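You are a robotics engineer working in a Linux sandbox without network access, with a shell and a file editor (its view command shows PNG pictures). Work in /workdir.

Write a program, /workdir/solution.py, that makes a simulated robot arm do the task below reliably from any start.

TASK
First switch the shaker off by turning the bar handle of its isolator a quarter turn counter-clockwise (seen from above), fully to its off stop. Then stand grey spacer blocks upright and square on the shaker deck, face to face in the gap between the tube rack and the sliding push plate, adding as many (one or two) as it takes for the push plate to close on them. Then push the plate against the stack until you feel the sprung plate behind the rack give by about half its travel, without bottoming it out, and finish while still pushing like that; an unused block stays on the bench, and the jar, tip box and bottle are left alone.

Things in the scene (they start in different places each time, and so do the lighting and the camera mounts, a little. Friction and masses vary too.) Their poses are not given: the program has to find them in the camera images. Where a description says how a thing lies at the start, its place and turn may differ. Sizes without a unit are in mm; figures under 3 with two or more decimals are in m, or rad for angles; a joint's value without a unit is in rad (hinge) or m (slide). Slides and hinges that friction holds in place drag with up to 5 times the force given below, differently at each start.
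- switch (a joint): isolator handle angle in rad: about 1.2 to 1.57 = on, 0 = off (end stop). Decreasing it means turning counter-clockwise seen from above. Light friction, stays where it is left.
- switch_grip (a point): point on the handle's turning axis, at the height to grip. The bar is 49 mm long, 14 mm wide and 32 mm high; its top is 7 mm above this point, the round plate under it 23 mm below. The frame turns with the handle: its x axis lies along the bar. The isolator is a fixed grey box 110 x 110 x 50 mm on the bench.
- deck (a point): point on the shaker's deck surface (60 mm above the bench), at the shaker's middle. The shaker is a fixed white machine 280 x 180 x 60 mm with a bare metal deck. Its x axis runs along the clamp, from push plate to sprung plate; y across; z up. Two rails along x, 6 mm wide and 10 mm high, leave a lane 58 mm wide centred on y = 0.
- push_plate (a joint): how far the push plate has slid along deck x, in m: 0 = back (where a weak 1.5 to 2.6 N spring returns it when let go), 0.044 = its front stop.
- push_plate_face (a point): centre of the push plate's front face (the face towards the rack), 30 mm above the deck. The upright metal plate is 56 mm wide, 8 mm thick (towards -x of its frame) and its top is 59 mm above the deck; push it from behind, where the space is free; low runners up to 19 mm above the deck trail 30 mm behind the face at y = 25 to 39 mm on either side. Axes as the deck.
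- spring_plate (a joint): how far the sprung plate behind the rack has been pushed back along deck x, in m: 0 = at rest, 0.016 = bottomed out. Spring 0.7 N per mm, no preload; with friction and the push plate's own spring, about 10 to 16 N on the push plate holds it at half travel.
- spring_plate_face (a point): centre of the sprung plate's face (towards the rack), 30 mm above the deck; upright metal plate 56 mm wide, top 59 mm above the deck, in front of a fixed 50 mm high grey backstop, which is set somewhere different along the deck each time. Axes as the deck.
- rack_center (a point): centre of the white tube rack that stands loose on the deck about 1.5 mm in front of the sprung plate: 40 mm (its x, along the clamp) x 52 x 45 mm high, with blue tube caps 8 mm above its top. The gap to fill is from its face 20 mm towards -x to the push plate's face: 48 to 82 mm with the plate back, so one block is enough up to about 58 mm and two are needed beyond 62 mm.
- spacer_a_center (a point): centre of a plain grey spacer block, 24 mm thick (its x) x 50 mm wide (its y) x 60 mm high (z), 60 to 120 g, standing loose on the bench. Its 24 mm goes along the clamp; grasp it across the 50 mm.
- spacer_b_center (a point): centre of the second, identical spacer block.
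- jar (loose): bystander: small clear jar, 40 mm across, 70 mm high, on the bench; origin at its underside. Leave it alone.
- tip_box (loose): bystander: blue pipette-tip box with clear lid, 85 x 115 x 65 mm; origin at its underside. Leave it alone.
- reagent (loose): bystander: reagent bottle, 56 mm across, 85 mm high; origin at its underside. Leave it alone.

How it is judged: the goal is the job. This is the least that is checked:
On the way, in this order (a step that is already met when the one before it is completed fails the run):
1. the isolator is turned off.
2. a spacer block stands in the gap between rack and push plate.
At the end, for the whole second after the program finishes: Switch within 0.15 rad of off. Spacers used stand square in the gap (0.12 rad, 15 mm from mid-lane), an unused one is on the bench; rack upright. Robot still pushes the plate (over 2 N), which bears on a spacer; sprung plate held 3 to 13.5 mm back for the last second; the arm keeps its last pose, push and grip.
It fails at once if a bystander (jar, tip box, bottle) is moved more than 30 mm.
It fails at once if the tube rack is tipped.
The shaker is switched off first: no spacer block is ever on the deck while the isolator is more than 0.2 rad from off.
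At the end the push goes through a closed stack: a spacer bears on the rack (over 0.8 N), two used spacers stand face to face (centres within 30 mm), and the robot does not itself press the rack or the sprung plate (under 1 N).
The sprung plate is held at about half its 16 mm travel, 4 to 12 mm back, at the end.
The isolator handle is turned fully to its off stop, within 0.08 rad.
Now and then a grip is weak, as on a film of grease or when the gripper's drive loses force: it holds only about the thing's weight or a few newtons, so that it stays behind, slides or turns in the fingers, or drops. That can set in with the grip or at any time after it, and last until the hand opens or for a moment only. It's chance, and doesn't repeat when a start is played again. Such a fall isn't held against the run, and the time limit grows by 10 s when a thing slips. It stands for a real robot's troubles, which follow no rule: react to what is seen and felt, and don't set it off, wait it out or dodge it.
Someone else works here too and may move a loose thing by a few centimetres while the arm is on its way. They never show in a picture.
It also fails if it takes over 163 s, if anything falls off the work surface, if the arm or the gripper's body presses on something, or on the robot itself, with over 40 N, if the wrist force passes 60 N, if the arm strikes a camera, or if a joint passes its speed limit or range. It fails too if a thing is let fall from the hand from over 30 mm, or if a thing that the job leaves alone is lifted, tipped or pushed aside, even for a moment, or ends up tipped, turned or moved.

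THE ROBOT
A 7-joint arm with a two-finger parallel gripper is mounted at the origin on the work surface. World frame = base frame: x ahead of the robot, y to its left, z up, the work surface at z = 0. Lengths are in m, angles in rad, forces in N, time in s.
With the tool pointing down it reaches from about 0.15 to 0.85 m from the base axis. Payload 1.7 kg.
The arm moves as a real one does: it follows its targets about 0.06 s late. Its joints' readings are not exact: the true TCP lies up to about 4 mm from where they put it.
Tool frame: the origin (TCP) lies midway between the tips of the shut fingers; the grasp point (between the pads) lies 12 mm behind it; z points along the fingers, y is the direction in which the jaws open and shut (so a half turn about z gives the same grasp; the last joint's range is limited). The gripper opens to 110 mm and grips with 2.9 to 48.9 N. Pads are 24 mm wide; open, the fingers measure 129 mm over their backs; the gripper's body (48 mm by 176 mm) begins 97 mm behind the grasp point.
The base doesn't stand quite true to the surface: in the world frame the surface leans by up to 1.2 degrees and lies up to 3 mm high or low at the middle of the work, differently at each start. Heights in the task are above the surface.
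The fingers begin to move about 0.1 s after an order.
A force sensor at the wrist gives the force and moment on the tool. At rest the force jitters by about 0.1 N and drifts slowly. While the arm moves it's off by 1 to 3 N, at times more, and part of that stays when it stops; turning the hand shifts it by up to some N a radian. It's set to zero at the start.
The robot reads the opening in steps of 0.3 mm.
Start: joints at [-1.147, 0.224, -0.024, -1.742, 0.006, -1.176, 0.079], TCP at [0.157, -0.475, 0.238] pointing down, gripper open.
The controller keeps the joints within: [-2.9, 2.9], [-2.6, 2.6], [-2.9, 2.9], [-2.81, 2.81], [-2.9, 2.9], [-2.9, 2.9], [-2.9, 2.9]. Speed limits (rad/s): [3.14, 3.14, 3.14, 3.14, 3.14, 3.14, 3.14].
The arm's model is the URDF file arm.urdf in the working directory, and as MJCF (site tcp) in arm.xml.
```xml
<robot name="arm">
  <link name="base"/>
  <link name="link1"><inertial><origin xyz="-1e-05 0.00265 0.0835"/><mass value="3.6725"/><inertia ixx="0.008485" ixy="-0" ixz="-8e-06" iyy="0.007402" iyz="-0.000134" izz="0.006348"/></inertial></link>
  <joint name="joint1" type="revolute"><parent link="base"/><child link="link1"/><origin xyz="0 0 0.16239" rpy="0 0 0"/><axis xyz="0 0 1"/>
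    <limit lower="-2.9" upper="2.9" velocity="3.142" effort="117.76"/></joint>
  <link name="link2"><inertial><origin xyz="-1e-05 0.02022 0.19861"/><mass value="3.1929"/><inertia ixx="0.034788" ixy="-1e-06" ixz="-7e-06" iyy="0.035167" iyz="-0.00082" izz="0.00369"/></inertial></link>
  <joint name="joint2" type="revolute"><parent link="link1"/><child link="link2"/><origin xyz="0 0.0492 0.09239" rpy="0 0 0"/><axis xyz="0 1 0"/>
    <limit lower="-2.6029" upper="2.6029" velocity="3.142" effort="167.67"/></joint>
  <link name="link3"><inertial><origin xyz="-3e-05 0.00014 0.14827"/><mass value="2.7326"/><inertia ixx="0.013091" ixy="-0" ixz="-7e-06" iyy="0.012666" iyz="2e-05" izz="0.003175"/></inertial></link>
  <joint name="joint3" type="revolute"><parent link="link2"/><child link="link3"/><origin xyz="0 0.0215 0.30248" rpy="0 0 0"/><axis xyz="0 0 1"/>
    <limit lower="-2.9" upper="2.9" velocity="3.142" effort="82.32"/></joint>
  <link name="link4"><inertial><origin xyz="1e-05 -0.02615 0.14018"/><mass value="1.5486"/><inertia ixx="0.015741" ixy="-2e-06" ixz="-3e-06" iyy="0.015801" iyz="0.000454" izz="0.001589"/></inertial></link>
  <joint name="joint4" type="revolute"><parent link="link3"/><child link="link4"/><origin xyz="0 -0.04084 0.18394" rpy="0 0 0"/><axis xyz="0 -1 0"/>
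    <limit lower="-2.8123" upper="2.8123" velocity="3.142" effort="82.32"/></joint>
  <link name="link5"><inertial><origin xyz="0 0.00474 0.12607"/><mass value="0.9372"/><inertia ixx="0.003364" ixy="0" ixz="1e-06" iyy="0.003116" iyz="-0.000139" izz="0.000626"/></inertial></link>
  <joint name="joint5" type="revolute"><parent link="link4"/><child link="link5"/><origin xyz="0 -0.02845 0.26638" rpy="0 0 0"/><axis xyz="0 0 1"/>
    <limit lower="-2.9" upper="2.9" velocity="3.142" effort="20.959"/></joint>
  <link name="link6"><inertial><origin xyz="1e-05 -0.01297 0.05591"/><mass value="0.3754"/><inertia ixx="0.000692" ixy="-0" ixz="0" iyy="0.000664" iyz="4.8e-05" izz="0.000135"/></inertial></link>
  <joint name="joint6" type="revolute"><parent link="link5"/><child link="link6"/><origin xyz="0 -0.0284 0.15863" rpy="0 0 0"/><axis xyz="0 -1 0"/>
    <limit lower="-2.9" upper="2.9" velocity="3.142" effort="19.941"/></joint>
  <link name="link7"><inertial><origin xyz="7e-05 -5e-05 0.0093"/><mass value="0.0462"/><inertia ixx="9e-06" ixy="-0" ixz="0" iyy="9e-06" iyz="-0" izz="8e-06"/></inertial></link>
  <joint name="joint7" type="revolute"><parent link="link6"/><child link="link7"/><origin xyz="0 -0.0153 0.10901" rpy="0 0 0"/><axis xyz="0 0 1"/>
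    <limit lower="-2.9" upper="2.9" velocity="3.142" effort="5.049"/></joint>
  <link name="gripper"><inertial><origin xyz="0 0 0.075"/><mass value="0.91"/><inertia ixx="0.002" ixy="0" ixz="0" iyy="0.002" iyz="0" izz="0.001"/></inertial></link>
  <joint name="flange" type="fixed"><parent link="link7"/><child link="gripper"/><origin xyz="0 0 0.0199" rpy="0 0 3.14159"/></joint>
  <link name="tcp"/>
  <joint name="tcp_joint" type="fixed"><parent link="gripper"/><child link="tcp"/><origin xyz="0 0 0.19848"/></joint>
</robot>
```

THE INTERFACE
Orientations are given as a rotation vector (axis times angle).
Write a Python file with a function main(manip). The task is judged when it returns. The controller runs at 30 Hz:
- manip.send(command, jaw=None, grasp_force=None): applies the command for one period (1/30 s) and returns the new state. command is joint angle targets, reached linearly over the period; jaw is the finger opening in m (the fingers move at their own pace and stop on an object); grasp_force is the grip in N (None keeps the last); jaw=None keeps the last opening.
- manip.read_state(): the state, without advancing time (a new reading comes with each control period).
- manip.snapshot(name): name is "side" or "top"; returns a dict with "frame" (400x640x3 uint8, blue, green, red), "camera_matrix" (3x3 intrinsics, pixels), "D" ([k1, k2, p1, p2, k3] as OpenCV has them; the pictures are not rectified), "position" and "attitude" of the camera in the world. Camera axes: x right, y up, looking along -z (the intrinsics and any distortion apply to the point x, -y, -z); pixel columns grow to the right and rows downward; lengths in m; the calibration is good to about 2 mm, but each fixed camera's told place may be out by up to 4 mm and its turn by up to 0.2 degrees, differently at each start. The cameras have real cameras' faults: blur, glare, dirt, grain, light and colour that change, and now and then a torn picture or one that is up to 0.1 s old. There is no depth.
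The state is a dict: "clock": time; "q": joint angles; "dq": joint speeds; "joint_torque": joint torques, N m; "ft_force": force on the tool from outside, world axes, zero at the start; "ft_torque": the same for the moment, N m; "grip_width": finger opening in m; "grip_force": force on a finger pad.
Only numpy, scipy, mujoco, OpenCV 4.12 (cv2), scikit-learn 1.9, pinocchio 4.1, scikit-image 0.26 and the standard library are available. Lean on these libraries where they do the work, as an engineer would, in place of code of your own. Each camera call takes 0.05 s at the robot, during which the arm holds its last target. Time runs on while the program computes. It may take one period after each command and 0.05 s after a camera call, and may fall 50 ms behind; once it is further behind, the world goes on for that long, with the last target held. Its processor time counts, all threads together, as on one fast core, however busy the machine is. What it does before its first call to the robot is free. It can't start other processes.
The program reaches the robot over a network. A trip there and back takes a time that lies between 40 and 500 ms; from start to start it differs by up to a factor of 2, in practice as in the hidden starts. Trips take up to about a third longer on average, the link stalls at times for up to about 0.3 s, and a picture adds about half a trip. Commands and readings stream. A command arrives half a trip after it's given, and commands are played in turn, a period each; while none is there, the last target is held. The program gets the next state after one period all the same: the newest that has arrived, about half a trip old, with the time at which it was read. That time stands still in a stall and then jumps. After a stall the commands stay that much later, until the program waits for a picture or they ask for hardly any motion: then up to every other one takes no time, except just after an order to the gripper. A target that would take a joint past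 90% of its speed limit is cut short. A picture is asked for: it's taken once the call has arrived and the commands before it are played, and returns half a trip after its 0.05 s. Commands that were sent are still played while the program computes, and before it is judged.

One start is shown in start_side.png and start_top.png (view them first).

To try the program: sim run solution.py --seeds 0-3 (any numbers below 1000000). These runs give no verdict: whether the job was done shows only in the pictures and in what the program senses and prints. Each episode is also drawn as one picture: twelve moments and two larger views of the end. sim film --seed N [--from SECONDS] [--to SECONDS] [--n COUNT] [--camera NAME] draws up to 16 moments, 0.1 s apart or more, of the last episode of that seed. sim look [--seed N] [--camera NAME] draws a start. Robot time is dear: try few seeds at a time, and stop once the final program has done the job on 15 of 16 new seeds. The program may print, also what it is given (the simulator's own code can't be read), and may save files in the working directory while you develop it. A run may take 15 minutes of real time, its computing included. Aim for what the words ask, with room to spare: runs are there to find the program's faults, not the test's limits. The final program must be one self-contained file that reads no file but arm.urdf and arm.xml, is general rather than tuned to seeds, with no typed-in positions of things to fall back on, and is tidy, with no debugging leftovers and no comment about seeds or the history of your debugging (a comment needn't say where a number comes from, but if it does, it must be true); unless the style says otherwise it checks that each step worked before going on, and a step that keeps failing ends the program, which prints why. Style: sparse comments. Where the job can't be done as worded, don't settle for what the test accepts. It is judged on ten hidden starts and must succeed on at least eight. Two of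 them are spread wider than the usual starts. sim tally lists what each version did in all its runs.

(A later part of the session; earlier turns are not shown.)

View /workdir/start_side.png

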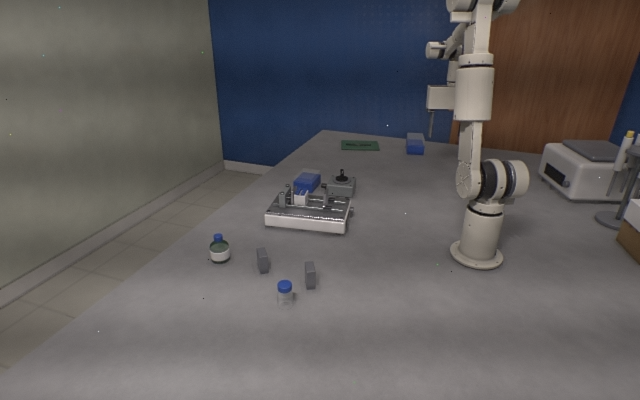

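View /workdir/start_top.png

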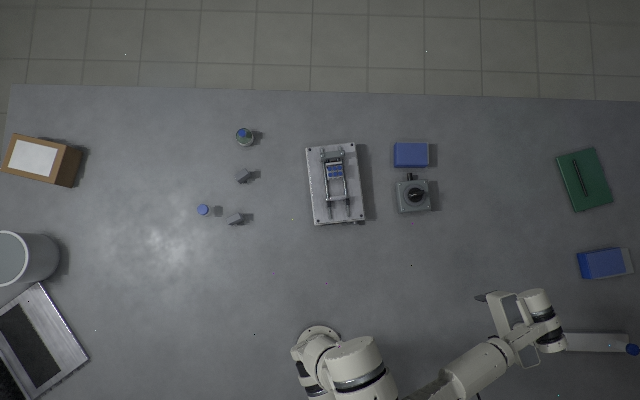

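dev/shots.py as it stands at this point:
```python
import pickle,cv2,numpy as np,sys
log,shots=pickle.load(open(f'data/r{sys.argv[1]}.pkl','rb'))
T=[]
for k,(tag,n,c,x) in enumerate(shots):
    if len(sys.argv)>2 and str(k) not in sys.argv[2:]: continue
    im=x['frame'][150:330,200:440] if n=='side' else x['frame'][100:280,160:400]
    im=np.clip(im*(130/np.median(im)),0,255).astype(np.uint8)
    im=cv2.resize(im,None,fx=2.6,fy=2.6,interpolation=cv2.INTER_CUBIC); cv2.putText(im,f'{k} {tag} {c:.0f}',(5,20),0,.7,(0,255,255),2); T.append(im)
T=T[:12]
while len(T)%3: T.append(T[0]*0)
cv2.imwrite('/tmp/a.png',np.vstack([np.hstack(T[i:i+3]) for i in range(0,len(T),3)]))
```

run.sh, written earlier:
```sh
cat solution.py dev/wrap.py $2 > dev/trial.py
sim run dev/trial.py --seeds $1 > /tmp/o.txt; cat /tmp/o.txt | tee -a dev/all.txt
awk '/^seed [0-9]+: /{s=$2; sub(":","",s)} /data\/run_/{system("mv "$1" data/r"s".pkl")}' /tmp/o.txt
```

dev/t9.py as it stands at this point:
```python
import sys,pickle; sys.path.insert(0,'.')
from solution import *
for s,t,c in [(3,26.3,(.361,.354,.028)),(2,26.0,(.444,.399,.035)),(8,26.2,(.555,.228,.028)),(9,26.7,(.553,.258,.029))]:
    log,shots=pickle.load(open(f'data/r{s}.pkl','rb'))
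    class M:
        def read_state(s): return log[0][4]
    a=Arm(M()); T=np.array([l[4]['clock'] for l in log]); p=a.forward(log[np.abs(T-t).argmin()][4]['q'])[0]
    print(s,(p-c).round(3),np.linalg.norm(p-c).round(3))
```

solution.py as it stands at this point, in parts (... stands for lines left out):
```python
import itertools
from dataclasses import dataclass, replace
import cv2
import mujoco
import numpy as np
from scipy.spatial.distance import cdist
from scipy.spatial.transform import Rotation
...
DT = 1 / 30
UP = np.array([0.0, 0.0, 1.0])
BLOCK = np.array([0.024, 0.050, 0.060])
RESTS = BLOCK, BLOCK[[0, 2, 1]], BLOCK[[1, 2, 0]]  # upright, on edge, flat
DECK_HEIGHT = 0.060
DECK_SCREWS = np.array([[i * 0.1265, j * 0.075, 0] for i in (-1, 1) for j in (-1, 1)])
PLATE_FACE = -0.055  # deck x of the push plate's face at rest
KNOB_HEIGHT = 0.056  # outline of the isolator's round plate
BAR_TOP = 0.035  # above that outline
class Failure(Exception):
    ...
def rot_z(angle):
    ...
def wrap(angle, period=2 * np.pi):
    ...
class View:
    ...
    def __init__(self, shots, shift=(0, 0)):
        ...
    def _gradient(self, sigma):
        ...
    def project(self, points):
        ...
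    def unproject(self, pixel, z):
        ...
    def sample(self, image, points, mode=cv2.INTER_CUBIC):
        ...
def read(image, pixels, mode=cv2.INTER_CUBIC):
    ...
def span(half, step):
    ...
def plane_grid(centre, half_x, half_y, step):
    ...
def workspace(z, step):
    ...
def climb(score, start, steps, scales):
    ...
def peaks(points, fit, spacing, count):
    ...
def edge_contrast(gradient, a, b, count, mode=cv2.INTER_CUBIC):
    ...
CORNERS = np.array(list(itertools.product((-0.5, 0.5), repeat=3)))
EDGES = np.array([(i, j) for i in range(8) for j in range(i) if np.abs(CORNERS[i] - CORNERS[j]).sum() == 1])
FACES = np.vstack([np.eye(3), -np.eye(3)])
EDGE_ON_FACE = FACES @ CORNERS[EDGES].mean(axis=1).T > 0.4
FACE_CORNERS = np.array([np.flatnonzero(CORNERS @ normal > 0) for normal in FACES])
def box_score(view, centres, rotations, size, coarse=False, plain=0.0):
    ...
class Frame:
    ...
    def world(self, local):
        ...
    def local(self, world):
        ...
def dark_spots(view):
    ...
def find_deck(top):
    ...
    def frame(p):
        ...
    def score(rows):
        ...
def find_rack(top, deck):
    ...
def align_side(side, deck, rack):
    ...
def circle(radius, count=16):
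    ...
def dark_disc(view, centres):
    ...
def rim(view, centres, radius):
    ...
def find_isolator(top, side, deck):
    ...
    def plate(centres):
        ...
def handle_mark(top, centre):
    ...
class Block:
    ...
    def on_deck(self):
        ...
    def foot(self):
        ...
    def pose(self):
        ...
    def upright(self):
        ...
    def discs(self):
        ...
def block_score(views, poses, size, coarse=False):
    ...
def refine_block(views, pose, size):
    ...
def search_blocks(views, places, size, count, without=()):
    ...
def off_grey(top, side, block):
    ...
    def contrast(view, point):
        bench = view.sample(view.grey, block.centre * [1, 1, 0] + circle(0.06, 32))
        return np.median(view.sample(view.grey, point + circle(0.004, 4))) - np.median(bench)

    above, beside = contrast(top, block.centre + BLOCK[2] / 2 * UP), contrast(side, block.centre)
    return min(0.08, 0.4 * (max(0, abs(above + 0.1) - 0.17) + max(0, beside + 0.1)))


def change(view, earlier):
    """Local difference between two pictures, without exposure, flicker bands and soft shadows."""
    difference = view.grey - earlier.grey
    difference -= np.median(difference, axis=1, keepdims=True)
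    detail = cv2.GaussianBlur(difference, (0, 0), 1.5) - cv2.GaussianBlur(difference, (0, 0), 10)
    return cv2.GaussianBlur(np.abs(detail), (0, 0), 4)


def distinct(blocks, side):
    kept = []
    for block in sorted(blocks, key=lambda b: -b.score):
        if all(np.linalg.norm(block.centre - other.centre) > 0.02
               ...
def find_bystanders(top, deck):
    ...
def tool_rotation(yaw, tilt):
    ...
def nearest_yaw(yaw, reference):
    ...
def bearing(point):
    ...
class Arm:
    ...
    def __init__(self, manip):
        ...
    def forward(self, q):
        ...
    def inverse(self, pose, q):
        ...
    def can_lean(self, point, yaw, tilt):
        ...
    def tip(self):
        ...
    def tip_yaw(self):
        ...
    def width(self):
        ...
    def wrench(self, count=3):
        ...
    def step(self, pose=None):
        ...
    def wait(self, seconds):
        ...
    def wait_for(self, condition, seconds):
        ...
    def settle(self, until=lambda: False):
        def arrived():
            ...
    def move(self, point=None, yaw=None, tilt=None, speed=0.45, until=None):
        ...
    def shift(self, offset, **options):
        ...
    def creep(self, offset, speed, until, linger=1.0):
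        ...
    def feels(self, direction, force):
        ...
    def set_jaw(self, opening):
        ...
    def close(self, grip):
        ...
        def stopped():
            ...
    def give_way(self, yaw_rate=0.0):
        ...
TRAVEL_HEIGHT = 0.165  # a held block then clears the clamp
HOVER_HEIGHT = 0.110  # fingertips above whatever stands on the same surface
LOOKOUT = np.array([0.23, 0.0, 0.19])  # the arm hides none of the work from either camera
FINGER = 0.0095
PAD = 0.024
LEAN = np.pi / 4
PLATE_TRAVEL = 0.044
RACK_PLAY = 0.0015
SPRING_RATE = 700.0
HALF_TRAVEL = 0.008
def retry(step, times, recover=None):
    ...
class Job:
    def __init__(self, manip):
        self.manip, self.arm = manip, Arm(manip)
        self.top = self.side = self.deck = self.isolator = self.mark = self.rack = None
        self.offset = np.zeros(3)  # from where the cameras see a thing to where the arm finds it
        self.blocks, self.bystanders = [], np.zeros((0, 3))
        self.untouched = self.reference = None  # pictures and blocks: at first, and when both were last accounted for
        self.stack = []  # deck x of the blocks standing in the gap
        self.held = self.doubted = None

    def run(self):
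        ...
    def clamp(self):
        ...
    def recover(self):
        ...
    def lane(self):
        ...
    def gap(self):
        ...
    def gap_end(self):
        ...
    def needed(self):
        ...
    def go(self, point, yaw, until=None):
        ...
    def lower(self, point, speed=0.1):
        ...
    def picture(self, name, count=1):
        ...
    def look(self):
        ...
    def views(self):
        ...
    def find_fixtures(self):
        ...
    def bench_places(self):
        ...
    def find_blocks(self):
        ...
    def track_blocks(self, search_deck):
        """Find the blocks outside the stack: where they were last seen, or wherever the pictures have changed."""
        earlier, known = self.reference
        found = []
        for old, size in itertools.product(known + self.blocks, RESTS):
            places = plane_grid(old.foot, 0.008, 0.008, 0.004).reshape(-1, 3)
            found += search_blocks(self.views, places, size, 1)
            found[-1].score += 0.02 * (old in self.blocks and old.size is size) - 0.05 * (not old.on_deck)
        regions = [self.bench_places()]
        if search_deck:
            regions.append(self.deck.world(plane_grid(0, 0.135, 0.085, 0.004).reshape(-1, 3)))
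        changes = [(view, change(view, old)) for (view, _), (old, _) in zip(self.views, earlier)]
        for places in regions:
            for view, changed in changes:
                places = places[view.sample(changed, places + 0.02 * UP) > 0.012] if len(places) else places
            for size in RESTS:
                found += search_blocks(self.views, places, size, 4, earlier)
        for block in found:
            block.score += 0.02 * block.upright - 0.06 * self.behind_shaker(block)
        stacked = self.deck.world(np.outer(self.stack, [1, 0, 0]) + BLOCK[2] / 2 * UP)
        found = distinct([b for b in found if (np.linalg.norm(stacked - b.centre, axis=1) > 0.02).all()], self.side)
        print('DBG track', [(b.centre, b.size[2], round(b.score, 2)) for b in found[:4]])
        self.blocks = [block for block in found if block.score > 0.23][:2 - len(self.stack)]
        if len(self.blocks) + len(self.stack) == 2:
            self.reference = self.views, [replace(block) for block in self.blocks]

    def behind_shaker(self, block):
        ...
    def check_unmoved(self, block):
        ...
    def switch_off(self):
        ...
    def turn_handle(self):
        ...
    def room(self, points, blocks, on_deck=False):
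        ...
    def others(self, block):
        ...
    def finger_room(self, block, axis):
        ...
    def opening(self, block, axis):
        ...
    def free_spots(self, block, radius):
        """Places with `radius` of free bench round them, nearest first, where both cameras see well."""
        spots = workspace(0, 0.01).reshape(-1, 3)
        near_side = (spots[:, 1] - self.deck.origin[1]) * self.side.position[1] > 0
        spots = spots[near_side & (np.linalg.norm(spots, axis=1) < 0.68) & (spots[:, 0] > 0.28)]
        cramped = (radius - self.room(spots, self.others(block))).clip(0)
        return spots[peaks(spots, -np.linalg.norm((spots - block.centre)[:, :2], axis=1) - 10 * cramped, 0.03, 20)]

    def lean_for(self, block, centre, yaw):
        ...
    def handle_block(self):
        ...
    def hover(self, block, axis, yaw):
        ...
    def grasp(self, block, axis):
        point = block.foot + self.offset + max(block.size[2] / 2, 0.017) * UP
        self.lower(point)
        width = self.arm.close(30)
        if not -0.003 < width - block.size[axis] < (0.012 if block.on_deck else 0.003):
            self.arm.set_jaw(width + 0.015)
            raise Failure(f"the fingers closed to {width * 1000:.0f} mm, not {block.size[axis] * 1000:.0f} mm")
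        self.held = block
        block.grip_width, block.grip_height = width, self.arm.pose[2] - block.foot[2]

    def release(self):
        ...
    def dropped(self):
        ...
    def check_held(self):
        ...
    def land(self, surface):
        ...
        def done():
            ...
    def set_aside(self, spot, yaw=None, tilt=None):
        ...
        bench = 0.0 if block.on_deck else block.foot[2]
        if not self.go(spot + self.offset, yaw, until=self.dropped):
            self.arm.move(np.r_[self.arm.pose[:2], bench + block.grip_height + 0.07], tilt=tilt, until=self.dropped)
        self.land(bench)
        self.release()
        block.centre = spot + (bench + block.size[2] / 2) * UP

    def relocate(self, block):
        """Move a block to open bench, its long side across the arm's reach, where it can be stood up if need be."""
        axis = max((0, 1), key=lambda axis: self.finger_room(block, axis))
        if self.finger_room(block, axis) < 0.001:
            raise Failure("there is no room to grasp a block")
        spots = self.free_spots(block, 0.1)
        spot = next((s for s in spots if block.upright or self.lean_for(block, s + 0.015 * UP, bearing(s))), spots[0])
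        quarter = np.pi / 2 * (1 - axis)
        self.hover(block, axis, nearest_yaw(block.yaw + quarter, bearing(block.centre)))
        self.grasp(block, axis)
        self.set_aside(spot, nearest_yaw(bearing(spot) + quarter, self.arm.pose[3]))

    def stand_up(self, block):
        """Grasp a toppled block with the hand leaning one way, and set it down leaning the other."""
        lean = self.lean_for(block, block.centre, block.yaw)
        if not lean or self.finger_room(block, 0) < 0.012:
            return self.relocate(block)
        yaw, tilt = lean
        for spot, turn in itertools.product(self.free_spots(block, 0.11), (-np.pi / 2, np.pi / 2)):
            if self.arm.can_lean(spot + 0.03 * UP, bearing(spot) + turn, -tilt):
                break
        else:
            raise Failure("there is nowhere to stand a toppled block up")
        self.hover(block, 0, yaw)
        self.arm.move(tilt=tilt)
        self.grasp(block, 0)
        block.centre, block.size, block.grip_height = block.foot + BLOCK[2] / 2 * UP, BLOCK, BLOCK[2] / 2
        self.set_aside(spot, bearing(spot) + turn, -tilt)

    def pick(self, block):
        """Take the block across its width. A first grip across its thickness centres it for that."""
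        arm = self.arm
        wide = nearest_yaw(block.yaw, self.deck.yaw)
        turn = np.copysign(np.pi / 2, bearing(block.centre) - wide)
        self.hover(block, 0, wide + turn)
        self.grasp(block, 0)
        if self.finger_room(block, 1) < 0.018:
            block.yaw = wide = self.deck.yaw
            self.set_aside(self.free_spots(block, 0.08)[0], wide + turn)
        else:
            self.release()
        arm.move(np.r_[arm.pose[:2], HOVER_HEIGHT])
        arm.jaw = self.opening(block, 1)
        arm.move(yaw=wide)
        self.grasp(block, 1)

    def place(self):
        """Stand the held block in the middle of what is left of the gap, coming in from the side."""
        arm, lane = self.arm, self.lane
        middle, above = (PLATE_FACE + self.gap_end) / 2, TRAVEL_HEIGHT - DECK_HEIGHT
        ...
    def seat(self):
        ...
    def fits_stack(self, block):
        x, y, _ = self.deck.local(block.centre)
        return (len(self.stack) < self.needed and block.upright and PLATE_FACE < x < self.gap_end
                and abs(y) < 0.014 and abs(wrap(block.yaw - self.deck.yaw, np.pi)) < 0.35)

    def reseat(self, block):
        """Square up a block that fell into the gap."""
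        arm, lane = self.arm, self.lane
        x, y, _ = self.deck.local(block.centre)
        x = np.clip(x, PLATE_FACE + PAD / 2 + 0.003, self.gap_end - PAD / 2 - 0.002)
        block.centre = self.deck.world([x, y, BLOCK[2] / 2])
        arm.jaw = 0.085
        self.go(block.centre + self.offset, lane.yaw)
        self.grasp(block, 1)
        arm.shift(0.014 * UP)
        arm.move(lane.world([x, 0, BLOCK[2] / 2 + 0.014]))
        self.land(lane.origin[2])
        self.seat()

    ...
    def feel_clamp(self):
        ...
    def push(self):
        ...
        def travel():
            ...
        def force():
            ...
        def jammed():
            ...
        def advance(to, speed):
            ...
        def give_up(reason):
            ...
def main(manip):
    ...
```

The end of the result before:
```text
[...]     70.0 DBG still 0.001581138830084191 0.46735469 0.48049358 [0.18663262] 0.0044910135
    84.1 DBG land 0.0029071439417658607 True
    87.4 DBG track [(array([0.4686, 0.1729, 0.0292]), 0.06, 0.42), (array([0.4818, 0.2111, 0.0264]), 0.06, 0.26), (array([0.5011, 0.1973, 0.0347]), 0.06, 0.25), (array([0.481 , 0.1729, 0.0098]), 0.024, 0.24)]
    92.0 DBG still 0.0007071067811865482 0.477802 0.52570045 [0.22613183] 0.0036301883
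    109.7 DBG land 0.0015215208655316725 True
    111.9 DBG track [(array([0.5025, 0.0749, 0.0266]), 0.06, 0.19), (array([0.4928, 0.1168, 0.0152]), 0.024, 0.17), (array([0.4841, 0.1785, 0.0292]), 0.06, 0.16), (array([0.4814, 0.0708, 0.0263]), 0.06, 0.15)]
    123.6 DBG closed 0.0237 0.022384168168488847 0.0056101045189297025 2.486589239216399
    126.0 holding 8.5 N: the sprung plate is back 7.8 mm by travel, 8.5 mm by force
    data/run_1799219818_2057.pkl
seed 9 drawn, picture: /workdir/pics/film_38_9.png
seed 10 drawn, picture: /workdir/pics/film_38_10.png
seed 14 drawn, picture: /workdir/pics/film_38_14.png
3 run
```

```bash
cd /workdir; python - <<'E'
s=open('solution.py').read()
def rep(a,b):
    global s
    assert a in s,a
    s=s.replace(a,b)
rep('''def change(view, earlier):
    """Local difference between two pictures, without exposure, flicker bands and soft shadows."""
    difference = view.grey - earlier.grey
    difference -= np.median(difference, axis=1, keepdims=True)
    detail = cv2.GaussianBlur(difference, (0, 0), 1.5) - cv2.GaussianBlur(difference, (0, 0), 10)
    return cv2.GaussianBlur(np.abs(detail), (0, 0), 4)
''','''def change(view, earlier):
    """Local difference between two pictures, without exposure, flicker bands and soft shadows."""
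    difference = view.grey - earlier.grey
    difference -= np.median(difference, axis=1, keepdims=True)
    detail = cv2.GaussianBlur(difference, (0, 0), 1.5) - cv2.GaussianBlur(difference, (0, 0), 10)
    return cv2.GaussianBlur(np.abs(detail), (0, 0), 3)
''')
rep('''            block.score += 0.02 * block.upright - 0.06 * self.behind_shaker(block)
''','''            block.score += 0.02 * block.upright - 0.06 * self.behind_shaker(block)
            if block.on_deck:
                # The clamp hides edges, but a block changes the bare deck's look from above.
                block.score += min(0.1, self.top.sample(changes[0][1], block.centre[None])[0])
''')
rep('''        if not -0.003 < width - block.size[axis] < (0.012 if block.on_deck else 0.003):''','''        if not -0.003 < width - block.size[axis] < (0.025 if block.on_deck else 0.003):''')
rep('''        self.grasp(block, 1)
        arm.shift(0.014 * UP)
''','''        self.grasp(block, 1)
        if block.grip_width > BLOCK[1] + 0.005:
            block.size = RESTS[1]
            return self.move_to_open_bench(1)
        arm.shift(0.014 * UP)
''')
a=s.index("    def relocate"); b=s.index("    def stand_up")
s=s[:a]+'''    def relocate(self, block):
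        axis = max((0, 1), key=lambda axis: self.finger_room(block, axis))
        if self.finger_room(block, axis) < 0.001:
            raise Failure("there is no room to grasp a block")
        self.hover(block, axis, nearest_yaw(block.yaw + np.pi / 2 * (1 - axis), bearing(block.centre)))
        self.grasp(block, axis)
        self.move_to_open_bench(axis)

    def move_to_open_bench(self, axis):
        """Set the held block down with its long side across the arm's reach, where it can be stood up if need be."""
        block = self.held
        spots = self.free_spots(block, 0.1)
        spot = next((s for s in spots if block.upright or self.lean_for(block, s + 0.015 * UP, bearing(s))), spots[0])
        self.set_aside(spot, nearest_yaw(bearing(spot) + np.pi / 2 * (1 - axis), self.arm.pose[3]))

'''+s[b:]
rep("near_side = (spots[:, 1] - self.deck.origin[1]) * self.side.position[1] > 0","near_side = (spots[:, 1] - self.deck.origin[1]) * np.sign(self.side.position[1]) > 0.08")
open('solution.py','w').write(s)
E
cat > dev/replay.py <<'E'
import sys; sys.path.insert(0,'.')
from solution import *
import pickle,time
np.set_printoptions(precision=3,suppress=True,legacy='1.25',linewidth=200)
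s=sys.argv[1]; log,shots=pickle.load(open(f'data/r{s}.pkl','rb'))
class M:
    i=0
    def read_state(s): return log[0][4]
    def snapshot(s,n):
        while shots[s.i][1]!=n: s.i+=1
        s.i+=1; return shots[s.i-1][3]
j=Job(M()); j.find_fixtures(); j.go=lambda *a:0; j.look(); j.find_blocks()
for k in range(int(sys.argv[2])):
    j.look(); t=time.time(); j.track_blocks(True); print(round(time.time()-t,2),[(j.deck.local(b.centre),round(wrap(b.yaw-j.deck.yaw,np.pi),2),j.fits_stack(b)) for b in j.blocks if b.on_deck])
E
python dev/replay.py 10 4; python dev/replay.py 9 6;python dev/replay.py 14 1; python dev/replay.py 17 2; python dev/shots.py 10 9 10
```

View /tmp/a.png

```text
gap 65.8 mm: 2 block(s)
DBG first [(array([0.447, 0.273, 0.034]), 0.46), (array([0.541, 0.368, 0.033]), 0.38), (array([ 0.468, -0.446,  0.021]), 0.27), (array([ 0.386, -0.157,  0.03 ]), 0.22), (array([ 0.594, -0.166,  0.03 ]), 0.16)]
DBG track [(array([0.541, 0.369, 0.033]), 0.06, 0.37), (array([ 0.573, -0.005,  0.089]), 0.06, 0.28), (array([ 0.606, -0.027,  0.071]), 0.024, 0.2), (array([ 0.56 , -0.038,  0.088]), 0.05, 0.19)]
1.0 [(array([-0.03 ,  0.021,  0.029]), 0.2, False)]
DBG track [(array([0.539, 0.374, 0.033]), 0.06, 0.39), (array([ 0.578, -0.005,  0.094]), 0.06, 0.23), (array([0.55 , 0.382, 0.01 ]), 0.024, 0.21), (array([ 0.563, -0.028,  0.091]), 0.05, 0.15)]
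0.73 [(array([-0.025,  0.021,  0.034]), -1.37, False)]
DBG track [(array([0.538, 0.375, 0.034]), 0.06, 0.4), (array([ 0.584, -0.019,  0.073]), 0.024, 0.25), (array([0.55 , 0.382, 0.011]), 0.024, 0.19)]
0.19 [(array([-0.017,  0.008,  0.013]), 0.05, False)]
DBG track [(array([0.539, 0.372, 0.033]), 0.06, 0.39), (array([ 0.58 , -0.02 ,  0.088]), 0.06, 0.26), (array([0.535, 0.351, 0.023]), 0.05, 0.15), (array([0.517, 0.388, 0.029]), 0.06, 0.14)]
0.34 [(array([-0.021,  0.007,  0.028]), -1.46, False)]
gap 72.6 mm: 2 block(s)
DBG first [(array([0.484, 0.21 , 0.032]), 0.44), (array([0.553, 0.258, 0.029]), 0.42), (array([0.497, 0.174, 0.032]), 0.21), (array([0.55 , 0.177, 0.021]), 0.19), (array([ 0.677, -0.111,  0.026]), 0.18), (array([0.526, 0.211, 0.03 ]), 0.16)]
DBG track [(array([0.485, 0.208, 0.031]), 0.06, 0.43), (array([0.533, 0.245, 0.028]), 0.06, 0.43), (array([0.546, 0.256, 0.012]), 0.024, 0.27), (array([0.567, 0.204, 0.01 ]), 0.024, 0.26)]
0.48 []
DBG track [(array([0.484, 0.209, 0.031]), 0.06, 0.43), (array([ 0.579, -0.033,  0.091]), 0.06, 0.4), (array([ 0.557, -0.029,  0.089]), 0.06, 0.28), (array([ 0.58 , -0.016,  0.076]), 0.024, 0.2)]
0.93 [(array([-0.021, -0.01 ,  0.031]), -0.27, True)]
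DBG track [(array([0.483, 0.211, 0.032]), 0.06, 0.43), (array([ 0.577, -0.029,  0.092]), 0.06, 0.35), (array([ 0.281, -0.237,  0.032]), 0.05, 0.19), (array([ 0.275, -0.113,  0.03 ]), 0.06, 0.16)]
0.68 [(array([-0.022, -0.006,  0.032]), -0.26, True)]
DBG track [(array([0.484, 0.21 , 0.031]), 0.06, 0.43), (array([ 0.577, -0.025,  0.09 ]), 0.06, 0.34), (array([ 0.599, -0.074,  0.094]), 0.06, 0.17), (array([ 0.589, -0.022,  0.071]), 0.024, 0.11)]
0.54 [(array([-0.022, -0.002,  0.03 ]), -0.17, True)]
DBG track [(array([0.485, 0.209, 0.031]), 0.06, 0.42), (array([ 0.581, -0.024,  0.089]), 0.06, 0.38), (array([ 0.588, -0.028,  0.069]), 0.024, 0.21), (array([ 0.557, -0.033,  0.09 ]), 0.05, 0.17)]
0.75 [(array([-0.018, -0.001,  0.029]), -0.28, True)]
DBG track [(array([0.483, 0.21 , 0.032]), 0.06, 0.45), (array([ 0.568, -0.015,  0.083]), 0.05, 0.43), (array([ 0.347, -0.006,  0.03 ]), 0.05, 0.37), (array([ 0.598, -0.079,  0.071]), 0.024, 0.34)]
1.39 [(array([-0.03 ,  0.009,  0.023]), -1.52, False)]
gap 70.2 mm: 2 block(s)
DBG first [(array([0.402, 0.318, 0.025]), 0.47), (array([0.432, 0.399, 0.03 ]), 0.43), (array([0.453, 0.068, 0.029]), 0.21), (array([0.641, 0.105, 0.029]), 0.2), (array([0.39 , 0.03 , 0.024]), 0.18), (array([ 0.43 , -0.002,  0.035]), 0.15)]
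DBG track [(array([0.432, 0.401, 0.029]), 0.06, 0.41), (array([0.473, 0.179, 0.027]), 0.05, 0.41), (array([0.425, 0.399, 0.005]), 0.024, 0.2), (array([0.427, 0.153, 0.011]), 0.024, 0.16)]
0.86 []
gap 55.4 mm: 1 block(s)
DBG first [(array([0.494, 0.268, 0.035]), 0.51), (array([0.449, 0.141, 0.029]), 0.46), (array([ 0.277, -0.151,  0.03 ]), 0.23), (array([0.46 , 0.11 , 0.031]), 0.21)]
DBG track [(array([0.567, 0.263, 0.029]), 0.05, 0.45), (array([0.451, 0.141, 0.033]), 0.06, 0.45), (array([0.62 , 0.258, 0.012]), 0.024, 0.2), (array([0.581, 0.27 , 0.012]), 0.024, 0.19)]
0.75 []
DBG track [(array([0.568, 0.262, 0.028]), 0.05, 0.43), (array([ 0.561, -0.028,  0.089]), 0.06, 0.33), (array([ 0.528, -0.092,  0.096]), 0.06, 0.21), (array([0.546, 0.036, 0.086]), 0.05, 0.2)]
1.6 [(array([-0.025,  0.001,  0.029]), 0.07, True)]
```

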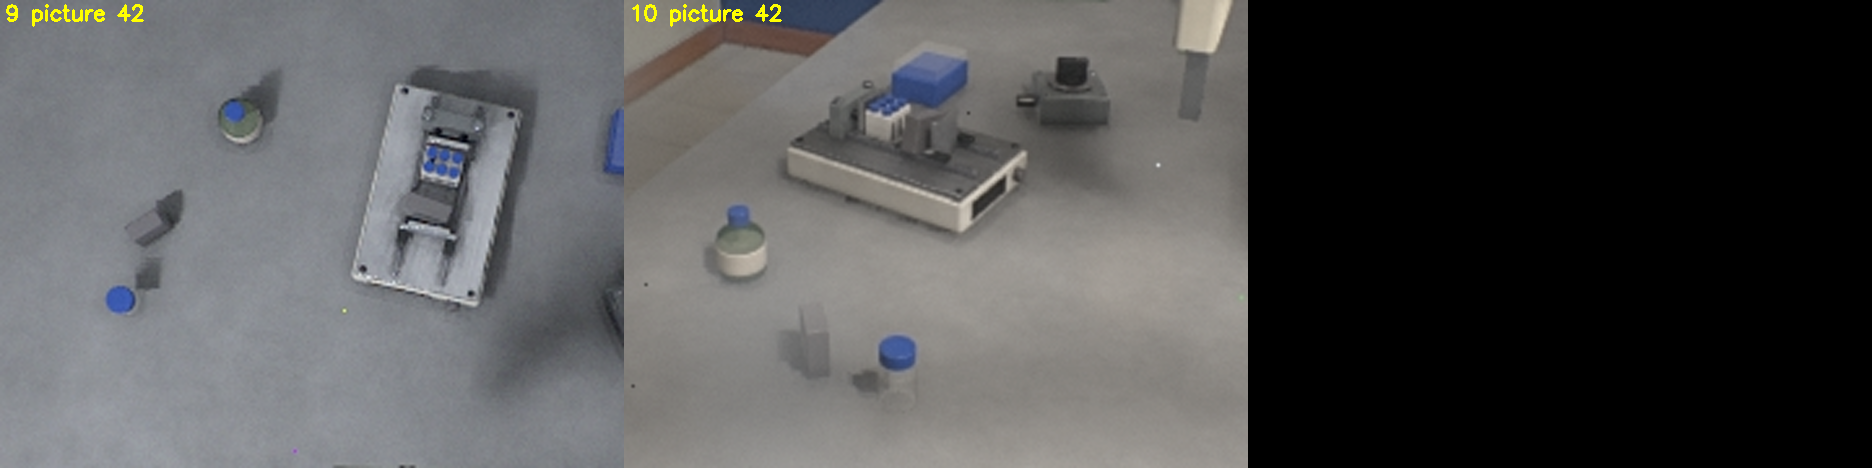

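```bash
cd /workdir; python - <<'E'
s=open('solution.py').read()
def rep(a,b):
    global s
    assert a in s,a
    s=s.replace(a,b)
rep("itertools.product(known + self.blocks, RESTS):","itertools.product([b for b in known + self.blocks if not b.on_deck], RESTS):")
rep("- 0.05 * (not old.on_deck)","- 0.05")
rep("if len(self.blocks) + len(self.stack) == 2:","if sum(not block.on_deck for block in self.blocks) + len(self.stack) == 2:")
rep("abs(y) < 0.014 and","abs(y) < 0.025 and")
rep("# pictures and blocks: at first, and when both were last accounted for","# pictures and bench blocks: at first, and when last in order")
open('solution.py','w').write(s)
E
python dev/replay.py 10 3 | cut -c1-200; python dev/replay.py 9 6 | cut -c1-200;  bash dev/run.sh 20-27 | grep -v "DBG \(\[\|offset\)" | cut -c1-230
```

```text
gap 65.8 mm: 2 block(s)
DBG first [(array([0.447, 0.273, 0.034]), 0.46), (array([0.541, 0.368, 0.033]), 0.38), (array([ 0.468, -0.446,  0.021]), 0.27), (array([ 0.386, -0.157,  0.03 ]), 0.22), (array([ 0.594, -0.166,  0.03 ]
DBG track [(array([0.541, 0.369, 0.033]), 0.06, 0.37), (array([ 0.573, -0.005,  0.089]), 0.06, 0.28), (array([ 0.606, -0.027,  0.071]), 0.024, 0.2), (array([ 0.56 , -0.038,  0.088]), 0.05, 0.19)]
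1.03 [(array([-0.03 ,  0.021,  0.029]), 0.2, True)]
DBG track [(array([0.539, 0.374, 0.033]), 0.06, 0.39), (array([ 0.584, -0.02 ,  0.072]), 0.024, 0.29), (array([ 0.606, -0.045,  0.084]), 0.05, 0.24), (array([ 0.581, -0.039,  0.083]), 0.05, 0.23)]
1.21 [(array([-0.016,  0.007,  0.012]), 0.05, False)]
DBG track [(array([0.539, 0.374, 0.034]), 0.06, 0.42), (array([ 0.584, -0.018,  0.074]), 0.024, 0.3), (array([ 0.563, -0.03 ,  0.094]), 0.06, 0.24), (array([ 0.606, -0.045,  0.084]), 0.05, 0.23)]
1.13 [(array([-0.017,  0.009,  0.014]), 0.07, False)]
gap 72.6 mm: 2 block(s)
DBG first [(array([0.484, 0.21 , 0.032]), 0.44), (array([0.553, 0.258, 0.029]), 0.42), (array([0.497, 0.174, 0.032]), 0.21), (array([0.55 , 0.177, 0.021]), 0.19), (array([ 0.677, -0.111,  0.026]), 0.1
DBG track [(array([0.485, 0.208, 0.031]), 0.06, 0.43), (array([0.533, 0.245, 0.028]), 0.06, 0.43), (array([0.546, 0.256, 0.012]), 0.024, 0.27), (array([0.567, 0.204, 0.01 ]), 0.024, 0.26)]
0.55 []
DBG track [(array([0.484, 0.209, 0.031]), 0.06, 0.43), (array([ 0.579, -0.033,  0.091]), 0.06, 0.4), (array([ 0.557, -0.029,  0.089]), 0.06, 0.28), (array([ 0.58 , -0.016,  0.076]), 0.024, 0.2)]
0.95 [(array([-0.021, -0.01 ,  0.031]), -0.27, True)]
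DBG track [(array([0.483, 0.211, 0.032]), 0.06, 0.43), (array([ 0.577, -0.029,  0.092]), 0.06, 0.37), (array([0.531, 0.198, 0.022]), 0.06, 0.21), (array([ 0.579, -0.016,  0.076]), 0.024, 0.2)]
1.07 [(array([-0.022, -0.006,  0.032]), -0.26, True)]
DBG track [(array([0.484, 0.21 , 0.031]), 0.06, 0.43), (array([ 0.58 , -0.029,  0.09 ]), 0.05, 0.34), (array([ 0.601, -0.084,  0.09 ]), 0.06, 0.26), (array([0.559, 0.177, 0.011]), 0.024, 0.22)]
0.93 [(array([-0.019, -0.007,  0.03 ]), -0.16, False)]
DBG track [(array([ 0.581, -0.027,  0.092]), 0.05, 0.48), (array([0.485, 0.209, 0.031]), 0.06, 0.42), (array([ 0.588, -0.028,  0.069]), 0.024, 0.26), (array([0.495, 0.175, 0.032]), 0.06, 0.2)]
0.96 [(array([-0.018, -0.004,  0.032]), -0.21, False)]
DBG track [(array([0.483, 0.21 , 0.032]), 0.06, 0.45), (array([ 0.347, -0.006,  0.03 ]), 0.05, 0.39), (array([ 0.311, -0.057,  0.011]), 0.024, 0.25), (array([ 0.322, -0.055,  0.031]), 0.06, 0.24)]
0.52 []
seed 20: ran (43.14 s, 1.11 s of it while the program computed)
  peaks (forces smoothed over 0.04 s; joint_speed as a share of its limit): {'wrist_N': 53.56, 'joint_speed': 0.42}
  printed:
    0.0 gap 61.8 mm: 2 block(s)
    10.5 DBG drag 0.1704560830746543 0.5357260872223828 -0.01151133049422537 0.013936
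    13.1 Trying again: the handle is seen 3.10 rad from off
    22.5 Trying again: the handle's off stop was not felt
    32.0 Trying again: the handle's off stop was not felt
    41.4 Stopped: the handle's off stop was not felt
    data/run_1799219963_8051.pkl
seed 21: ran (90.04 s, 1.93 s of it while the program computed)
  peaks (forces smoothed over 0.04 s; joint_speed as a share of its limit): {'wrist_N': 19.85, 'joint_speed': 0.63}
  printed:
    0.0 gap 71.4 mm: 2 block(s)
    11.6 DBG drag 0.13513526803457296 0.5682110692831267 -0.0013354351651422292 0.013936
    14.5 isolator at its stop, seen 0.01 rad from off
    14.5 DBG first [(array([0.4182, 0.5059, 0.0278]), 0.42), (array([0.5193, 0.2279, 0.0302]), 0.39), (array([0.492 , 0.2166, 0.0289]), 0.2), (array([0.545 , 0.2371, 0.0304]), 0.2), (array([0.45  , 0.5129, 0.0317]), 0.17), (array(
    28.1 DBG still 0.0018027756377319963 0.47188747 0.4189978 [0.1596018] 0.021169625
    46.8 DBG land -0.00123257884918071 True
    50.2 DBG track [(array([0.5193, 0.2275, 0.0312]), 0.06, 0.38), (array([0.5148, 0.2261, 0.0073]), 0.024, 0.11), (array([ 0.5926, -0.0867,  0.0261]), 0.05, 0.05), (array([ 0.5382, -0.075 ,  0.0256]), 0.06, 0.05)]
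    54.7 DBG still 0.0020615528128088453 0.38032717 0.33317232 [0.22222617, 0.20319462] 0.016702138
    72.2 DBG land 0.0021991466144047622 True
    74.3 DBG track [(array([0.5395, 0.2935, 0.0049]), 0.024, 0.16), (array([0.5201, 0.134 , 0.0324]), 0.06, 0.12), (array([0.4907, 0.1414, 0.0329]), 0.06, 0.12), (array([0.5222, 0.2251, 0.0318]), 0.06, 0.09)]
    86.0 DBG closed 0.024900000000000005 0.021438858533488814 0.007280672899464883 2.4955801646984734
    88.2 holding 9.2 N: the sprung plate is back 7.9 mm by travel, 9.5 mm by force
    data/run_1799219992_8053.pkl
seed 22: ran (84.41 s, 2.38 s of it while the program computed)
  peaks (forces smoothed over 0.04 s; joint_speed as a share of its limit): {'wrist_N': 17.01, 'joint_speed': 0.63}
  printed:
    0.0 gap 64.6 mm: 2 block(s)
    11.1 DBG drag 0.2635098909164078 0.6274338328925407 -0.01597566286674601 0.013936
    13.8 isolator at its stop, seen -0.06 rad from off
    13.8 DBG first [(array([0.3708, 0.4143, 0.0276]), 0.46), (array([0.4704, 0.1454, 0.026 ]), 0.37), (array([0.3992, 0.009 , 0.0308]), 0.28), (array([0.4324, 0.1421, 0.0295]), 0.24), (array([ 0.414 , -0.1707,  0.0321]), 0.23), (a
    26.1 DBG still 0.0007071067811865482 0.57864577 0.5704129 [0.19362733] 0.009013779
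    43.8 DBG land -0.0016310889066049605 True
    47.0 DBG track [(array([0.4704, 0.1454, 0.0254]), 0.06, 0.37), (array([0.462 , 0.1337, 0.0078]), 0.024, 0.2), (array([ 0.5902, -0.1293,  0.0297]), 0.06, 0.09), (array([0.3638, 0.4047, 0.0286]), 0.06, 0.07)]
    50.8 DBG still 0.0029154759474226528 0.42096102 0.3599757 [0.17528155, 0.17309281] 0.0020044926
    68.0 DBG land -0.004153788237547168 True
    70.1 DBG track [(array([0.4651, 0.1373, 0.026 ]), 0.06, 0.15), (array([0.4983, 0.065 , 0.0314]), 0.06, 0.15), (array([0.4363, 0.0612, 0.0321]), 0.06, 0.15), (array([0.4695, 0.0626, 0.0318]), 0.06, 0.14)]
    80.4 DBG closed 0.01809999999999999 0.01609837435089978 0.006167038549440365 2.2950297357525455
    82.7 holding 8.6 N: the sprung plate is back 7.8 mm by travel, 9.0 mm by force
    data/run_1799219991_8055.pkl
seed 23: ran (97.0 s, 2.54 s of it while the program computed)
  peaks (forces smoothed over 0.04 s; joint_speed as a share of its limit): {'wrist_N': 18.44, 'joint_speed': 0.63}; upsets: ['spacer_a was moved 27 mm at 26.5 s']
  printed:
    0.0 gap 70.6 mm: 2 block(s)
    11.0 DBG drag 0.14311311579064512 0.4556633753919437 -0.0036185373232959783 0.013936
    14.1 isolator at its stop, seen -0.02 rad from off
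    14.1 DBG first [(array([0.5641, 0.4117, 0.0246]), 0.46), (array([0.4966, 0.4684, 0.0262]), 0.43), (array([0.5459, 0.4362, 0.0293]), 0.24), (array([0.4776, 0.4986, 0.0332]), 0.22), (array([0.6937, 0.0894, 0.0316]), 0.19), (arra
    27.1 DBG still 0.0028284271247461927 0.51012397 0.42045566 [0.42950773, 0.41929272] 0.023244258
    27.1 Trying again: something has been moved
    30.1 DBG track [(array([0.5171, 0.482 , 0.0241]), 0.06, 0.5), (array([0.563 , 0.4098, 0.025 ]), 0.06, 0.4), (array([0.5063, 0.501 , 0.0194]), 0.024, 0.33), (array([0.5623, 0.4128, 0.005 ]), 0.024, 0.25)]
    35.1 DBG still 0.0005000000000000004 0.5909596 0.5475001 [0.20772272] 0.020391598
    53.4 DBG land -0.0017178737053877569 True
    56.7 DBG track [(array([0.5645, 0.4118, 0.0248]), 0.06, 0.47), (array([0.5663, 0.4063, 0.0045]), 0.024, 0.3), (array([0.5359, 0.4391, 0.006 ]), 0.024, 0.23), (array([0.5164, 0.4719, 0.0182]), 0.06, 0.2)]
    61.5 DBG still 0.00180277563773195 0.5393513 0.5028881 [0.28325617, 0.22189167] 0.027211351
    79.6 DBG land -0.002193196795737734 True
    81.7 DBG track [(array([0.5605, 0.4189, 0.0268]), 0.06, 0.06), (array([0.5685, 0.414 , 0.0054]), 0.024, 0.05)]
    92.9 DBG closed 0.024099999999999996 0.022970097253311908 0.00546649609264547 2.2623598297872705
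    95.2 holding 8.5 N: the sprung plate is back 7.9 mm by travel, 8.9 mm by force
    data/run_1799219995_8052.pkl
seed 24: ran (86.32 s, 1.81 s of it while the program computed)
  peaks (forces smoothed over 0.04 s; joint_speed as a share of its limit): {'wrist_N': 19.76, 'joint_speed': 0.63}; upsets: ['spacer_a was moved 35 mm at 25.6 s']
  printed:
    0.0 gap 66.2 mm: 2 block(s)
    10.7 DBG drag 0.2592966142971248 0.6491361713702906 -0.014951891678560258 0.013936
    13.4 isolator at its stop, seen 0.08 rad from off
    13.4 DBG first [(array([0.3784, 0.2137, 0.0336]), 0.42), (array([0.5296, 0.2714, 0.0322]), 0.36), (array([0.4257, 0.176 , 0.028 ]), 0.23), (array([ 0.5785, -0.1469,  0.0299]), 0.21), (array([0.4362, 0.1008, 0.0305]), 0.2), (ar
    26.4 DBG still 0.0007071067811865482 0.47447708 0.3938257 [0.19284588, 0.19661698] 0.0028296257
    43.6 DBG land 0.002551718787341284 True
    46.8 DBG track [(array([0.4975, 0.2576, 0.0303]), 0.06, 0.38), (array([0.5123, 0.2741, 0.0307]), 0.06, 0.21), (array([0.4997, 0.2565, 0.0099]), 0.024, 0.19), (array([0.5288, 0.2148, 0.0354]), 0.06, 0.16)]
    51.1 DBG still 0.0020000000000000018 0.39951888 0.3641526 [0.26697168, 0.16840923] 0.006286337
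    69.0 DBG land -0.003873703732630601 True
    71.1 DBG track [(array([ 0.5551, -0.1079,  0.0256]), 0.06, 0.1), (array([0.514 , 0.2555, 0.029 ]), 0.06, 0.07), (array([ 0.5201, -0.1079,  0.0306]), 0.06, 0.06), (array([0.4823, 0.2698, 0.0283]), 0.05, 0.04)]
    82.0 DBG closed 0.019699999999999995 0.019937276446327923 0.004356473079923541 2.651804428600939
    84.5 holding 8.2 N: the sprung plate is back 7.8 mm by travel, 8.0 mm by force
    data/run_1799220022_10490.pkl
seed 25: ran (65.25 s, 1.86 s of it while the program computed)
  peaks (forces smoothed over 0.04 s; joint_speed as a share of its limit): {'wrist_N': 20.59, 'joint_speed': 0.63}
  printed:
    0.0 gap 49.0 mm: 1 block(s)
    11.6 DBG drag 0.2515434799506293 0.5018887565268165 -0.005031532314550002 0.014204000000000001
    14.6 isolator at its stop, seen 0.02 rad from off
    14.6 DBG first [(array([0.5126, 0.4861, 0.0263]), 0.49), (array([0.6506, 0.2558, 0.0235]), 0.41), (array([0.4815, 0.5337, 0.0255]), 0.32), (array([0.4316, 0.0591, 0.0303]), 0.22), (array([0.5287, 0.0524, 0.0283]), 0.21), (arra
    28.3 DBG still 0.0007071067811865089 0.6023619 0.59841424 [0.2629975] 0.012287992
    47.3 DBG land -0.0019906294690769655 True
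    49.3 DBG track [(array([0.6512, 0.258 , 0.025 ]), 0.06, 0.39), (array([0.5096, 0.4914, 0.0302]), 0.06, 0.11), (array([0.5105, 0.4911, 0.0047]), 0.024, 0.07)]
    61.0 DBG closed 0.026500000000000003 0.024631705633943308 0.006077058584680627 2.1480375529635523
    63.4 holding 8.3 N: the sprung plate is back 7.8 mm by travel, 8.8 mm by force
    data/run_1799220041_12271.pkl
seed 26: ran (84.8 s, 1.71 s of it while the program computed)
  peaks (forces smoothed over 0.04 s; joint_speed as a share of its limit): {'wrist_N': 17.66, 'joint_speed': 0.63}
  printed:
    0.0 gap 75.4 mm: 2 block(s)
    10.2 DBG drag 0.17993956770666486 0.5447957804013669 -0.02425078280723536 0.014204000000000001
    13.0 isolator at its stop, seen 0.01 rad from off
    13.0 DBG first [(array([0.5321, 0.3167, 0.0296]), 0.5), (array([0.3557, 0.255 , 0.0311]), 0.45), (array([0.436 , 0.0622, 0.0304]), 0.24), (array([0.6119, 0.082 , 0.0299]), 0.2), (array([ 0.5229, -0.4012,  0.0287]), 0.16)]
    25.4 DBG still 0.001581138830084244 0.6056329 0.5124461 [] 0.009820997
    42.8 DBG land 0.0012981090438319576 True
    46.3 DBG track [(array([0.3554, 0.255 , 0.031 ]), 0.06, 0.44), (array([ 0.3718, -0.0067,  0.0244]), 0.06, 0.18), (array([0.3494, 0.0358, 0.0335]), 0.06, 0.16), (array([ 0.4147, -0.0295,  0.0185]), 0.05, 0.12)]
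    50.2 DBG still 0.0005000000000000004 0.50669765 0.5182591 [0.16818449] 0.0026912582
    67.3 DBG land 0.0027346840992218124 True
    69.4 DBG track [(array([0.3677, 0.2447, 0.0382]), 0.06, 0.08), (array([0.3648, 0.2526, 0.0143]), 0.024, 0.03)]
    80.6 DBG closed 0.028899999999999995 0.028342770874127662 0.00494129610997887 2.286852410604909
    83.1 holding 8.2 N: the sprung plate is back 7.8 mm by travel, 8.5 mm by force
    data/run_1799220051_12274.pkl
seed 27: ran (98.63 s, 2.2 s of it while the program computed)
  peaks (forces smoothed over 0.04 s; joint_speed as a share of its limit): {'wrist_N': 20.17, 'joint_speed': 0.63}; upsets: ['spacer_a was moved 32 mm at 26.8 s']
  printed:
    0.0 gap 79.4 mm: 2 block(s)
    11.4 DBG drag 0.10888502552845668 0.4873391199575849 0.014531615942695808 0.013936
    14.2 isolator at its stop, seen 0.03 rad from off
    14.2 DBG first [(array([0.4596, 0.2977, 0.0298]), 0.51), (array([0.5137, 0.3568, 0.0322]), 0.49), (array([ 0.5767, -0.345 ,  0.0259]), 0.28), (array([ 0.4189, -0.1115,  0.0221]), 0.17), (array([0.4109, 0.0565, 0.0268]), 0.15)]
    27.5 DBG still 0.003500000000000003 0.4938504 0.04491378 [0.4966388, 0.48865953] 0.025199596
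    27.5 Trying again: something has been moved
    30.1 DBG track [(array([0.4325, 0.315 , 0.0313]), 0.06, 0.52), (array([0.5133, 0.3573, 0.0333]), 0.06, 0.48), (array([0.478 , 0.3224, 0.0113]), 0.024, 0.22), (array([0.423 , 0.33  , 0.0079]), 0.024, 0.2)]
    34.9 DBG still 0.0010000000000000009 0.511056 0.50391835 [0.256245, 0.26751974] 0.016350798
    53.0 DBG land -0.0012689861418457016 True
    56.6 DBG track [(array([0.5138, 0.3565, 0.0323]), 0.06, 0.48), (array([0.4738, 0.312 , 0.0115]), 0.024, 0.17), (array([0.4485, 0.3601, 0.0117]), 0.024, 0.12), (array([0.4518, 0.3616, 0.0373]), 0.06, 0.12)]
    61.4 DBG still 0.0020000000000000018 0.5145681 0.48774648 [0.24630374] 0.0040483195
    79.8 DBG land -0.0021885237996941143 True
    82.0 DBG track [(array([0.5474, 0.2959, 0.0291]), 0.06, 0.16), (array([0.5529, 0.3444, 0.0171]), 0.024, 0.16), (array([0.5324, 0.3405, 0.0318]), 0.06, 0.14), (array([0.5104, 0.3141, 0.0319]), 0.06, 0.12)]
    94.4 DBG closed 0.0329 0.03187537470342238 0.005327546089245644 3.0027381484699
    96.8 holding 9.3 N: the sprung plate is back 7.8 mm by travel, 9.0 mm by force
    data/run_1799220066_12454.pkl
seed 20 drawn, picture: /workdir/pics/film_46_20.png
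seed 21 drawn, picture: /workdir/pics/film_46_21.png
seed 22 drawn, picture: /workdir/pics/film_46_22.png
seed 23 drawn, picture: /workdir/pics/film_46_23.png
seed 24 drawn, picture: /workdir/pics/film_46_24.png
seed 25 drawn, picture: /workdir/pics/film_46_25.png
seed 26 drawn, picture: /workdir/pics/film_46_26.png
seed 27 drawn, picture: /workdir/pics/film_46_27.png
8 run
```

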